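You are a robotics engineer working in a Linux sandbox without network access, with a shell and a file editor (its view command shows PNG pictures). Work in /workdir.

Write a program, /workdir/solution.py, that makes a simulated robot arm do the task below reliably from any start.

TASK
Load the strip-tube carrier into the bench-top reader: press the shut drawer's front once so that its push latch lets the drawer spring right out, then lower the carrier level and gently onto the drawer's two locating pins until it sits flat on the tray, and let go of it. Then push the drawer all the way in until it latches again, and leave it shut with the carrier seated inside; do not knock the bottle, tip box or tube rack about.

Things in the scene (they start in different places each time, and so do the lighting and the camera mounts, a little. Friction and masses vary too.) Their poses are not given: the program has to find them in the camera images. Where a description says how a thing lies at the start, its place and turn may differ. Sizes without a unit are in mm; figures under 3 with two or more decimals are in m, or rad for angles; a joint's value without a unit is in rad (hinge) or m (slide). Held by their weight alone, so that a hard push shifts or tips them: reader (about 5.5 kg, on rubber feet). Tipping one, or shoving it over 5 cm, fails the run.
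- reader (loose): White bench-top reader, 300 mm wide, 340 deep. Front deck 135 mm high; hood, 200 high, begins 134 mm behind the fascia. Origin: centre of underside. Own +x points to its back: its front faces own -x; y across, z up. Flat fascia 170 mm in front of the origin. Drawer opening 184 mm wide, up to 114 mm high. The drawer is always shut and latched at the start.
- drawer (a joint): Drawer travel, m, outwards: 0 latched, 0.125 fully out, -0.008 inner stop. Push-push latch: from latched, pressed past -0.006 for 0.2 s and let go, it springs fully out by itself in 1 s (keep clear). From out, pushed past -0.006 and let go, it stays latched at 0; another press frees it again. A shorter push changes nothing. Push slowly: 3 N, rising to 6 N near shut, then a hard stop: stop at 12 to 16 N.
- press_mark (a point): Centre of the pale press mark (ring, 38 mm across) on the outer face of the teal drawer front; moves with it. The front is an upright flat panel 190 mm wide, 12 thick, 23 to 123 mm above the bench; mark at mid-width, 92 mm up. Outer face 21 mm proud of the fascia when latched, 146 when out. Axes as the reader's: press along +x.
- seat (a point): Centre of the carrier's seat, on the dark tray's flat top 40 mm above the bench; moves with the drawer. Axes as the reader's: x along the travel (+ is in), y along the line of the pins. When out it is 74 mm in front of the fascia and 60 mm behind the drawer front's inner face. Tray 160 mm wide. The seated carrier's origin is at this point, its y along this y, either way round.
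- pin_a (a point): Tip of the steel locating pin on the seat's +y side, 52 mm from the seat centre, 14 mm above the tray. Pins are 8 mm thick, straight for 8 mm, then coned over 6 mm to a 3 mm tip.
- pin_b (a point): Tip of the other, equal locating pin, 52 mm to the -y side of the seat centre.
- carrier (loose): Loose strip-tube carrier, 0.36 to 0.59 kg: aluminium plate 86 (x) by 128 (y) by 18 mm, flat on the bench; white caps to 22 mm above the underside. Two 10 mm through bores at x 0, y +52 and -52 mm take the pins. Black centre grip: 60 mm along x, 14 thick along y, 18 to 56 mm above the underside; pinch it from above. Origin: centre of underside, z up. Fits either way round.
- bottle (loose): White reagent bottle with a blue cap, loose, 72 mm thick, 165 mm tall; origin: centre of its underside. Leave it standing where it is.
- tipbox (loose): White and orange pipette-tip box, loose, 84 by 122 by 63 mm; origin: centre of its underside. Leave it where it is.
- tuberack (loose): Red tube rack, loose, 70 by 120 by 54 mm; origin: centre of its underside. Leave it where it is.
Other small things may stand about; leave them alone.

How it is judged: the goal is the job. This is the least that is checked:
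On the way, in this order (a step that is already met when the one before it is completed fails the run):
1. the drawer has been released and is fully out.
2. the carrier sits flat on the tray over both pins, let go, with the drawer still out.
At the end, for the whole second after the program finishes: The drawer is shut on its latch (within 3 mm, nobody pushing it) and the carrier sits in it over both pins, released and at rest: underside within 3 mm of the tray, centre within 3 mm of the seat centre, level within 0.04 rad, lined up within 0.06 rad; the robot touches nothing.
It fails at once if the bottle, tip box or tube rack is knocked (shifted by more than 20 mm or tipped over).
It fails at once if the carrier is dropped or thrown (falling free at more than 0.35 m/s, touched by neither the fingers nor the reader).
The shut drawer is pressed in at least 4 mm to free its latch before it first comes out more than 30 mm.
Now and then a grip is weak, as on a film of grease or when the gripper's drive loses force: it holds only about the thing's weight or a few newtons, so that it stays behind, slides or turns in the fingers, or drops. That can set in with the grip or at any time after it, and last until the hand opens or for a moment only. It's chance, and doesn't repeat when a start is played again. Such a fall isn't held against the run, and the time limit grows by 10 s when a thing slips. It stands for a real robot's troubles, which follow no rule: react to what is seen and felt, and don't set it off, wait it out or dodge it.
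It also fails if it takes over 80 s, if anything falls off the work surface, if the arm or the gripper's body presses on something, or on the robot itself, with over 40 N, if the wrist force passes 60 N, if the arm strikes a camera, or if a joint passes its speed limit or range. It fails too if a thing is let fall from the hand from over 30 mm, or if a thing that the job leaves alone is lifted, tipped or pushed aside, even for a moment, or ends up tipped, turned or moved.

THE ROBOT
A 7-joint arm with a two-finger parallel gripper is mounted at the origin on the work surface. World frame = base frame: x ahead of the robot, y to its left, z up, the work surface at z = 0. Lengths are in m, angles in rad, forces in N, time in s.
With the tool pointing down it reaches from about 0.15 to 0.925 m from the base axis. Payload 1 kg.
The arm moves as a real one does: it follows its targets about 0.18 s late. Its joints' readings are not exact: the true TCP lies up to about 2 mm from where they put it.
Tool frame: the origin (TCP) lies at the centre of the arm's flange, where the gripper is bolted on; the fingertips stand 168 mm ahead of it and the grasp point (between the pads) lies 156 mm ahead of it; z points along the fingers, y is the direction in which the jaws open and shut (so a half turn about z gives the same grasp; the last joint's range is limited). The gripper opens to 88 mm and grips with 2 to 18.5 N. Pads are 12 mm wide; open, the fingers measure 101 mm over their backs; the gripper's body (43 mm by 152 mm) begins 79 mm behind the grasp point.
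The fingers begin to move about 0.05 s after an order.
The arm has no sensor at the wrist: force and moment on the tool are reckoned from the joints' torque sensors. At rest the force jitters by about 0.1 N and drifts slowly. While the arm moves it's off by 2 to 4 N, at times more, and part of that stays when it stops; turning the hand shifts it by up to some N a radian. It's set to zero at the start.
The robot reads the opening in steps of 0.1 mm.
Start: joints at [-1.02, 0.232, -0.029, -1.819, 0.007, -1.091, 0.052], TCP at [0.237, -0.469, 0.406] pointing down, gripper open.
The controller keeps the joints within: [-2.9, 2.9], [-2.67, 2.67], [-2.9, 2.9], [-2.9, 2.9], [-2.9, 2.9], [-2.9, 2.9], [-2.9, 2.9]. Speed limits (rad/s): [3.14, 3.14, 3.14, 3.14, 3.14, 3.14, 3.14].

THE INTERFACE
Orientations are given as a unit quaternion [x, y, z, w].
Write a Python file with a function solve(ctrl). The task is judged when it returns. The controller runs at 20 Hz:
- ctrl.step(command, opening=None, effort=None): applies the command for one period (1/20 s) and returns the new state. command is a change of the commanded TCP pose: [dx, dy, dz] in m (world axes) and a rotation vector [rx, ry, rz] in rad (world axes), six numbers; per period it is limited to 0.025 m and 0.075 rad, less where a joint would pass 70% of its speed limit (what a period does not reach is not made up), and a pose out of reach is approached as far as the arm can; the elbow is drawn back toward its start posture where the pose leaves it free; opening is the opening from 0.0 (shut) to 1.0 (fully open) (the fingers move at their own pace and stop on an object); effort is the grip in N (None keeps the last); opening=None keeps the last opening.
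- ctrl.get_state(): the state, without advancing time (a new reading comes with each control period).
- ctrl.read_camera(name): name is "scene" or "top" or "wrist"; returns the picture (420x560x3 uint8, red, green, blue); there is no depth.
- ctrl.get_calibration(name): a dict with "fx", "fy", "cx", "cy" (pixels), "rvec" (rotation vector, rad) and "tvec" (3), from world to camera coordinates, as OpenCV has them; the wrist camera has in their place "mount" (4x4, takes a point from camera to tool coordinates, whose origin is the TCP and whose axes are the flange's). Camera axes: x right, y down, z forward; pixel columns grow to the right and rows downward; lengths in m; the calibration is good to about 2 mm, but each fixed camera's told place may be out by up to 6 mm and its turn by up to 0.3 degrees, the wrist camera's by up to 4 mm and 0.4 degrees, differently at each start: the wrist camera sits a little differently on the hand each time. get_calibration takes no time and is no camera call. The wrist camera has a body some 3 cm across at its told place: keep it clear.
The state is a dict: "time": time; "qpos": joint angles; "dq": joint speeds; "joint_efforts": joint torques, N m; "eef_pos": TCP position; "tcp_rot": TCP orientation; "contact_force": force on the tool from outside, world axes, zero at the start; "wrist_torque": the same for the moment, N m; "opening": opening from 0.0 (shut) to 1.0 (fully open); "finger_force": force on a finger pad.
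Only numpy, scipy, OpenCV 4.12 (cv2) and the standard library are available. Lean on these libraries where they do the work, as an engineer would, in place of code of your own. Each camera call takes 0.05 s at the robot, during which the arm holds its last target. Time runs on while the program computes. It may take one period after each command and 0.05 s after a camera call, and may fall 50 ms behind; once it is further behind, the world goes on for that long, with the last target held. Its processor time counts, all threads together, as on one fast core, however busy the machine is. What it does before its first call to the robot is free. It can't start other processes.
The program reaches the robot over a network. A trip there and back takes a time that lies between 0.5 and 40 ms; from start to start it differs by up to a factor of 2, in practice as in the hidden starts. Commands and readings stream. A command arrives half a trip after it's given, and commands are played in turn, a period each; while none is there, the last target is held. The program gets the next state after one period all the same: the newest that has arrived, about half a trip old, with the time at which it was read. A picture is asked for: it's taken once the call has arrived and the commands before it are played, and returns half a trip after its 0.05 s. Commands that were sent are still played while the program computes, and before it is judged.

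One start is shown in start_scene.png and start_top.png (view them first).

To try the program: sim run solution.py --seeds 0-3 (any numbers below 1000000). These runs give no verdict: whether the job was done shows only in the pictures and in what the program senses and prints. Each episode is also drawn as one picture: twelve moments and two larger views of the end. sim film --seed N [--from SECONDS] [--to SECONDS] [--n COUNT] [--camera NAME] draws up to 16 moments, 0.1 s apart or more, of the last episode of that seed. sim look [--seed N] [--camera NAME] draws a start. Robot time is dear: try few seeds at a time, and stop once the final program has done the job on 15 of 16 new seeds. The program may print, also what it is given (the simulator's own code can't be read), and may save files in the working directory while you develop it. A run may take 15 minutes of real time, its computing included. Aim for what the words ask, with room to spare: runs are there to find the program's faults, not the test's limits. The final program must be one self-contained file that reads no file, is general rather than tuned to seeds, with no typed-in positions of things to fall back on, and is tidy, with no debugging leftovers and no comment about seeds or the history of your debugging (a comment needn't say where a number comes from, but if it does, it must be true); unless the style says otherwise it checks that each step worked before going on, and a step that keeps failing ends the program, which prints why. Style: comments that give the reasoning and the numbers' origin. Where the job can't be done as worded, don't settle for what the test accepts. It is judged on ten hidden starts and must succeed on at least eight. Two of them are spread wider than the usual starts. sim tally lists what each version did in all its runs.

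View /workdir/start_scene.png

View /workdir/start_top.png

```bash
cd /workdir; ls -la; sim --help; sim run --help; sim look --help; sim film --help; nproc; python3 -V
```

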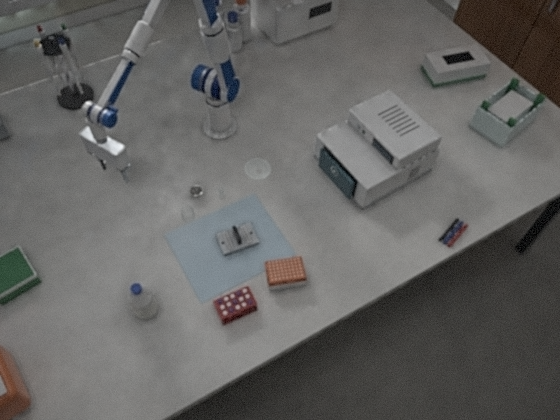

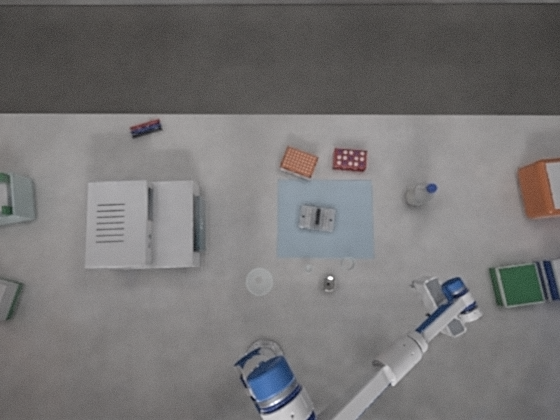

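```text
total 668
drwxr-xr-x  3 agent agent   4096 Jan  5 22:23 .
drwxr-xr-x 23 root  root    4096 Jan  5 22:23 ..
drwxr-xr-x  2 agent agent   4096 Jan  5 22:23 pics
-rw-r--r--  1 agent agent 344863 Jan  1  1970 start_scene.png
-rw-r--r--  1 agent agent 319626 Jan  1  1970 start_top.png
usage: sim [-h] {run,look,film,tally} ...

positional arguments:
  {run,look,film,tally}

options:
  -h, --help            show this help message and exit
usage: sim run [-h] [--seeds SEEDS] [--film] program

positional arguments:
  program

options:
  -h, --help     show this help message and exit
  --seeds SEEDS
  --film
usage: sim look [-h] [--seed SEED] [--camera CAMERA]

options:
  -h, --help       show this help message and exit
  --seed SEED
  --camera CAMERA
usage: sim film [-h] [--seed SEED] [--from START] [--to STOP] [--n N]
                [--camera CAMERA]

options:
  -h, --help       show this help message and exit
  --seed SEED
  --from START
  --to STOP
  --n N
  --camera CAMERA
4
Python 3.13.15
```

```bash
cd /workdir; for s in 0 1 2 3 4 5 6 7 8 9 10 11; do sim look --seed $s --camera top; done; sim look --seed 0 --camera wrist; sim look --seed 1; ls pics; python3 -c "import cv2,scipy;print(cv2.__version__)"; python3 -c "import matplotlib"
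```

```text
picture: /workdir/pics/look_1.png
picture: /workdir/pics/look_2.png
picture: /workdir/pics/look_3.png
picture: /workdir/pics/look_4.png
picture: /workdir/pics/look_5.png
picture: /workdir/pics/look_6.png
picture: /workdir/pics/look_7.png
picture: /workdir/pics/look_8.png
picture: /workdir/pics/look_9.png
picture: /workdir/pics/look_10.png
picture: /workdir/pics/look_11.png
picture: /workdir/pics/look_12.png
picture: /workdir/pics/look_13.png
picture: /workdir/pics/look_14.png
look_1.png
look_10.png
look_11.png
look_12.png
look_13.png
look_14.png
look_2.png
look_3.png
look_4.png
look_5.png
look_6.png
look_7.png
look_8.png
look_9.png
4.12.0
Traceback (most recent call last):
  File "<string>", line 1, in <module>
    import matplotlib
ModuleNotFoundError: No module named 'matplotlib'
```

```bash
cd /workdir; python3 -c "
import cv2,numpy as np
im=[cv2.imread(f'pics/look_{i}.png') for i in range(1,15)]
print([i.shape for i in im])
cv2.imwrite('m.png',np.vstack([np.hstack(im[r*3:r*3+3]) for r in range(4)]))"
```

View /workdir/m.png

View /workdir/pics/look_13.png

View /workdir/pics/look_14.png

```text
[(420, 560, 3), (420, 560, 3), (420, 560, 3), (420, 560, 3), (420, 560, 3), (420, 560, 3), (420, 560, 3), (420, 560, 3), (420, 560, 3), (420, 560, 3), (420, 560, 3), (420, 560, 3), (420, 560, 3), (420, 560, 3)]
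```

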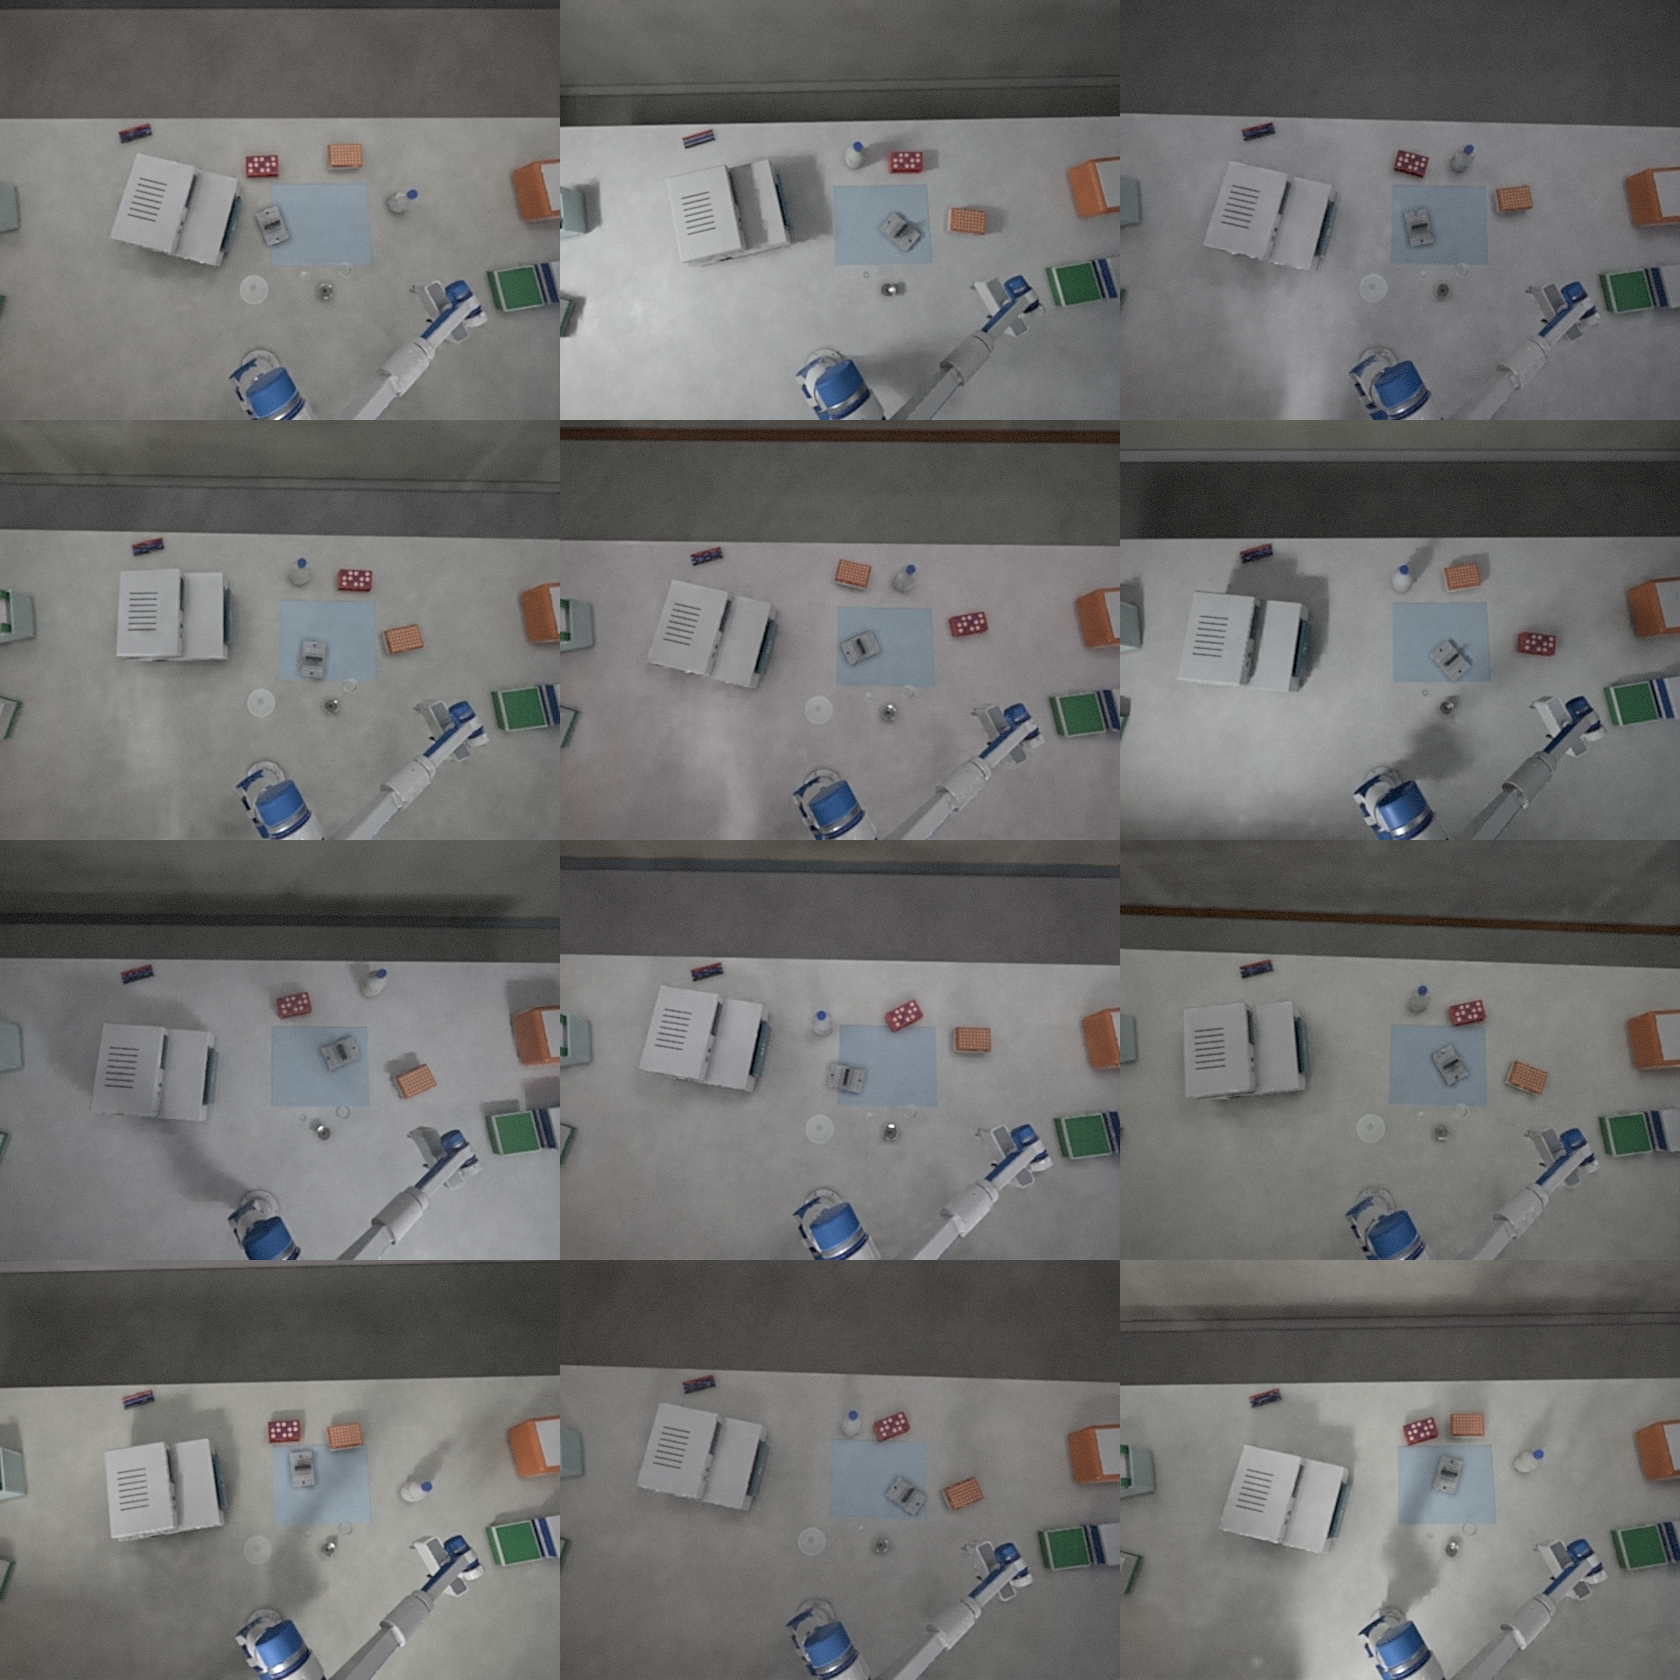

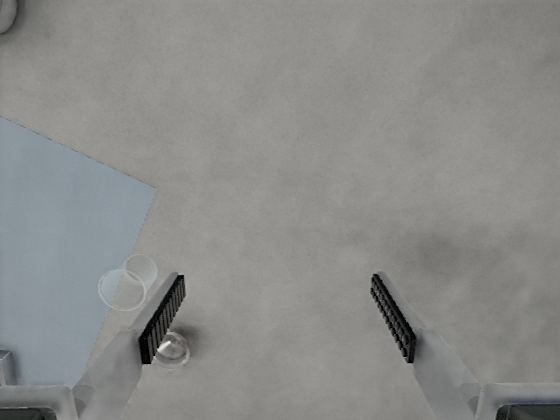

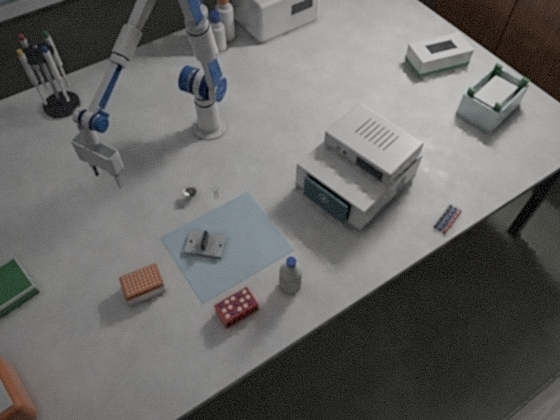

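```bash
cd /workdir; mkdir -p d; cat > p0.py <<'E'
import numpy as np, pickle, time, os
def solve(ctrl):
    s=ctrl.get_state()
    D={'state':s,'cal':{n:ctrl.get_calibration(n) for n in('scene','top','wrist')}}
    D['img']={n:[ctrl.read_camera(n) for _ in range(3)] for n in('scene','top','wrist')}
    np.set_printoptions(precision=4,suppress=True)
    print(s);print(D['cal'])
    pickle.dump(D,open('/workdir/d/start_%.4f.pkl'%D['cal']['top']['tvec'][0],'wb'))
E
time sim run p0.py --seeds 0-1; ls d; sim tally
```

```text
seed 0: ran (1.81 s)
  peaks (forces smoothed over 0.04 s; joint_speed as a share of its limit): {'wrist_N': 0.01, 'joint_speed': 0.0}
  printed:
    {'time': 0.0, 'qpos': array([-1.0195,  0.2322, -0.0286, -1.8203,  0.0076, -1.0909,  0.0522]), 'dq': array([-0.0008, -0.0003, -0.0006,  0.0002,  0.0005,  0.0006, -0.    ]), 'joint_efforts': array([ -0.0306, -10.9438,  -0.3558,   5.8297,  -0.2226,   0.0204,
             0.0289]), 'eef_pos': array([ 0.2367, -0.4684,  0.4053]), 'tcp_rot': array([ 0.8517, -0.524 , -0.0007, -0.0005]), 'contact_force': array([0., 0., 0.]), 'wrist_torque': array([-0.003 , -0.0019, -0.0045]), 'finger_force': 0.0, 'opening': 1.0006695415342715}
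    {'scene': {'fx': 510.569064234555, 'fy': 510.569064234555, 'cx': 277.39719200627445, 'cy': 210.648921594969, 'rvec': array([ 2.2847,  1.2504, -0.3715]), 'tvec': array([-0.2616, -0.346 ,  2.0863])}, 'top': {'fx': 350.54510783627785, 'fy': 350.54510783627785, 'cx': 274.0767727736172, 'cy': 210.2133414832576, 'rvec': array([ 2.1248, -2.1401,  0.1863]), 'tvec': array([-0.0458,  0.5547,  1.2081])}, 'wrist': {'fx': 338.9011657087337, 'fy': 338.9011657087337, 'cx': 279.83547509141454, 'cy': 212.55398539469115, 'mount': array([[-0.0014, -0.9588, -0.284 ,  0.0761],
           [ 1.    , -0.0015, -0.    ,  0.0032],
           [-0.0004, -0.284 ,  0.9588,  0.0206],
           [ 0.    ,  0.    ,  0.    ,  1.    ]])}}
seed 1: ran (1.82 s)
  peaks (forces smoothed over 0.04 s; joint_speed as a share of its limit): {'wrist_N': 0.01, 'joint_speed': 0.0}
  printed:
    {'time': 0.0, 'qpos': array([-1.0195,  0.2322, -0.0286, -1.8203,  0.0076, -1.0908,  0.0521]), 'dq': array([-0.0007, -0.0001,  0.0008,  0.0009,  0.0006, -0.    ,  0.0002]), 'joint_efforts': array([ -0.0264, -10.9124,  -0.3408,   5.8671,  -0.1946,   0.0324,
             0.0284]), 'eef_pos': array([ 0.2367, -0.4684,  0.4053]), 'tcp_rot': array([ 0.8518, -0.5239, -0.0007, -0.0005]), 'contact_force': array([0., 0., 0.]), 'wrist_torque': array([ 0.0045, -0.0102,  0.003 ]), 'finger_force': 0.0, 'opening': 1.0006695415342715}
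    {'scene': {'fx': 510.569064234555, 'fy': 510.569064234555, 'cx': 277.39719200627445, 'cy': 210.648921594969, 'rvec': array([ 2.2792,  1.2201, -0.3687]), 'tvec': array([-0.2797, -0.34  ,  2.0643])}, 'top': {'fx': 350.54510783627785, 'fy': 350.54510783627785, 'cx': 274.0767727736172, 'cy': 210.2133414832576, 'rvec': array([ 2.1042, -2.1473,  0.1888]), 'tvec': array([-0.0233,  0.5511,  1.2277])}, 'wrist': {'fx': 338.9011657087337, 'fy': 338.9011657087337, 'cx': 279.83547509141454, 'cy': 212.55398539469115, 'mount': array([[-0.0014, -0.9588, -0.284 ,  0.0761],
           [ 1.    , -0.0015, -0.    ,  0.0032],
           [-0.0004, -0.284 ,  0.9588,  0.0206],
           [ 0.    ,  0.    ,  0.    ,  1.    ]])}}
2 run
start_-0.0233.pkl
start_-0.0458.pkl
version 1, p0.py: 2 runs, on seeds 0-1; peak wrist force 0 N, highest fall 0 mm, largest shift of a thing to be left alone 0 mm
The program as it stands hasn't run.

real	0m2.947s
user	0m0.023s
sys	0m0.004s
```

```bash
cd /workdir; rm d/*; cat > p0.py <<'E'
import numpy as np, pickle
def solve(ctrl):
    s=ctrl.get_state()
    D={'state':s,'cal':{n:ctrl.get_calibration(n) for n in('scene','top','wrist')}}
    D['img']={n:[ctrl.read_camera(n) for _ in range(2)] for n in('scene','top','wrist')}
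    f='/workdir/d/start_%.5f.pkl'%D['cal']['top']['tvec'][0]
    print('FILE',f,ctrl.get_state()['time'])
    pickle.dump(D,open(f,'wb'))
E
sim run p0.py --seeds 0-11 > o.txt; python3 - <<'E'
import re,os
t=open('o.txt').read()
for s,f in re.findall(r'seed (\d+):.*?FILE (\S+)',t,re.S): os.rename(f,f'd/s{s}.pkl')
print(t[:400])
import pickle,cv2,numpy as np
rows=[]
for s in (0,7,6):
    D=pickle.load(open(f'd/s{s}.pkl','rb'))
    for n in('top','scene'):
        c=D['cal'][n];R=cv2.Rodrigues(c['rvec'])[0];print(n,-R.T@c['tvec'])
    a=np.mean(D['img']['top'],0).astype('u1')[120:300,80:380]
    b=np.mean(D['img']['scene'],0).astype('u1')[100:280,160:460]
    rows.append(cv2.resize(np.hstack([a,b]),None,fx=3,fy=3,interpolation=cv2.INTER_CUBIC))
    print(np.std(D['img']['top'][0].astype(float)-D['img']['top'][1]),np.std(D['img']['wrist'][0].astype(float)-D['img']['wrist'][1]))
cv2.imwrite('m.png',np.vstack(rows)[...,::-1])
E
```

View /workdir/m.png

```text
seed 0: ran (1.63 s)
  peaks (forces smoothed over 0.04 s; joint_speed as a share of its limit): {'wrist_N': 0.01, 'joint_speed': 0.0}
  printed:
    FILE /workdir/d/start_-0.04584.pkl 0.3333
seed 1: ran (1.64 s)
  peaks (forces smoothed over 0.04 s; joint_speed as a share of its limit): {'wrist_N': 0.01, 'joint_speed': 0.0}
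  printed:
    FILE /workdir/d/start_-0.02332.pkl 0.3417
seed 2: ran (1.6
top [ 0.33925718 -0.04637648  1.28537044]
scene [ 1.34847237 -0.55873774  1.55251735]
4.149800215159264 1.865827986472402
top [ 0.31854744 -0.04523101  1.29044608]
scene [ 1.34272135 -0.57591894  1.51348163]
4.264201634691773 2.0174678646708855
top [ 0.35887106 -0.04995864  1.29990045]
scene [ 1.35013486 -0.5645363   1.54505847]
4.591097302266983 1.899409884538057
```

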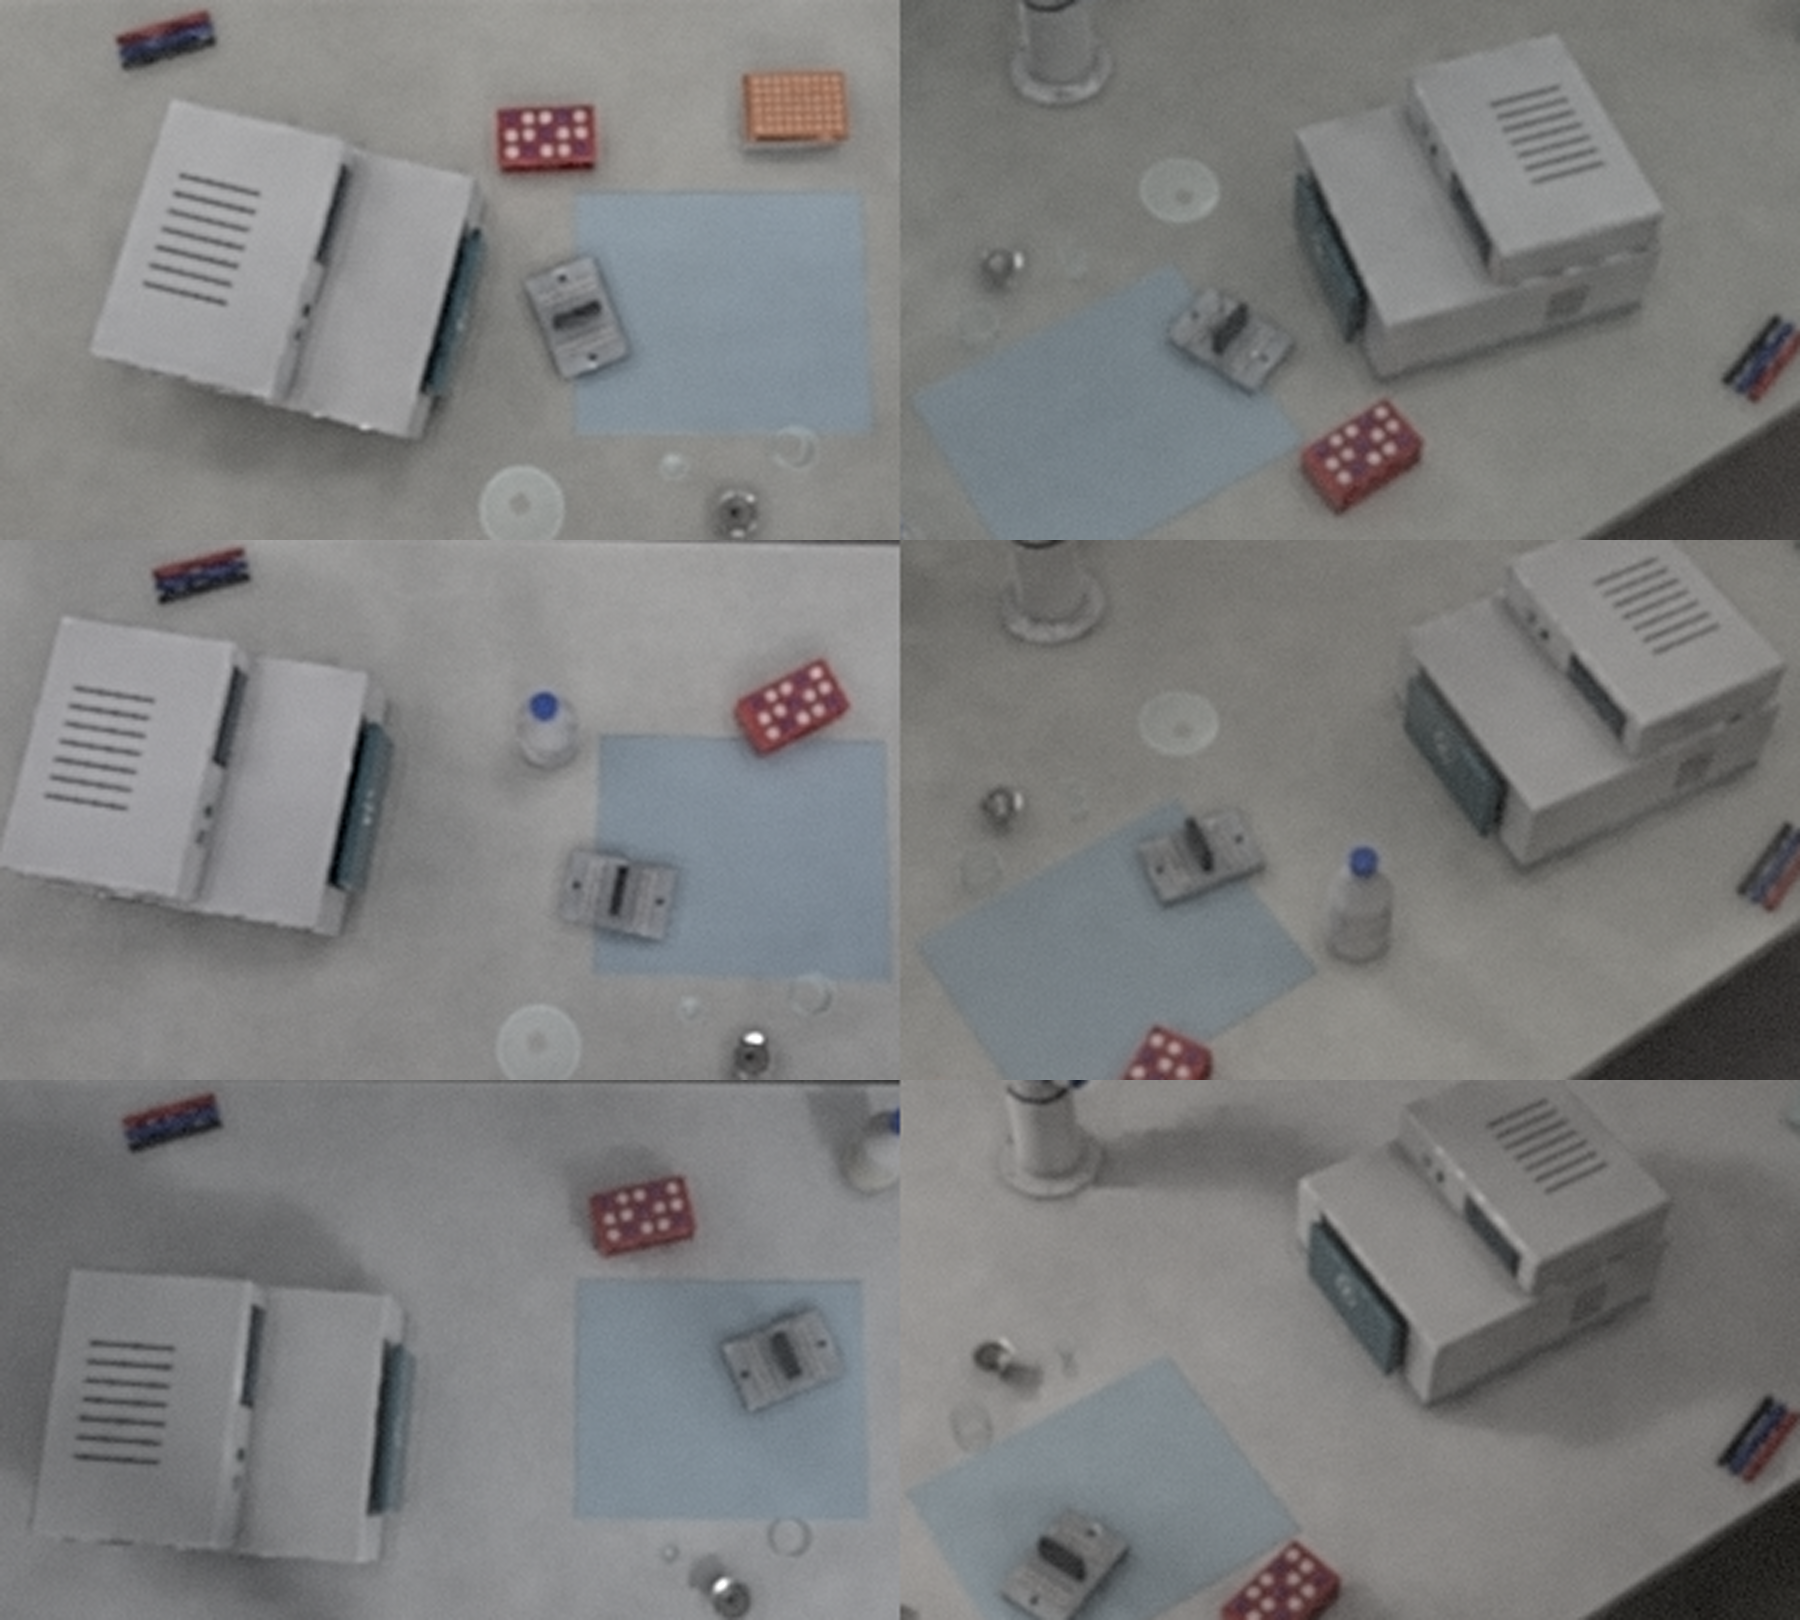

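```bash
cd /workdir; cat > ortho.py <<'E'
import pickle,cv2,numpy as np,sys
def ortho(D,z,res=0.001):
    c=D['cal']['top'];R=cv2.Rodrigues(c['rvec'])[0]
    X,Y=np.meshgrid(np.arange(0.8,0.15,-res),np.arange(0.6,-0.4,-res),indexing='ij')
    P=np.stack([X,Y,X*0+z],-1)@R.T+c['tvec']
    im=np.mean(D['img']['top'],0).astype('u1')
    o=cv2.remap(im,(P[...,0]/P[...,2]*c['fx']+c['cx']).astype('f4'),(P[...,1]/P[...,2]*c['fy']+c['cy']).astype('f4'),cv2.INTER_CUBIC)
    o[::100,::4]=255;o[::4,::100]=255
    return o
rows=[]
for s in (0,3):
    D=pickle.load(open(f'd/s{s}.pkl','rb'))
    rows.append(np.hstack([ortho(D,0.123),ortho(D,0.018)]))
cv2.imwrite('m.png',np.vstack(rows)[...,::-1])
E
python3 ortho.py
```

View /workdir/m.png

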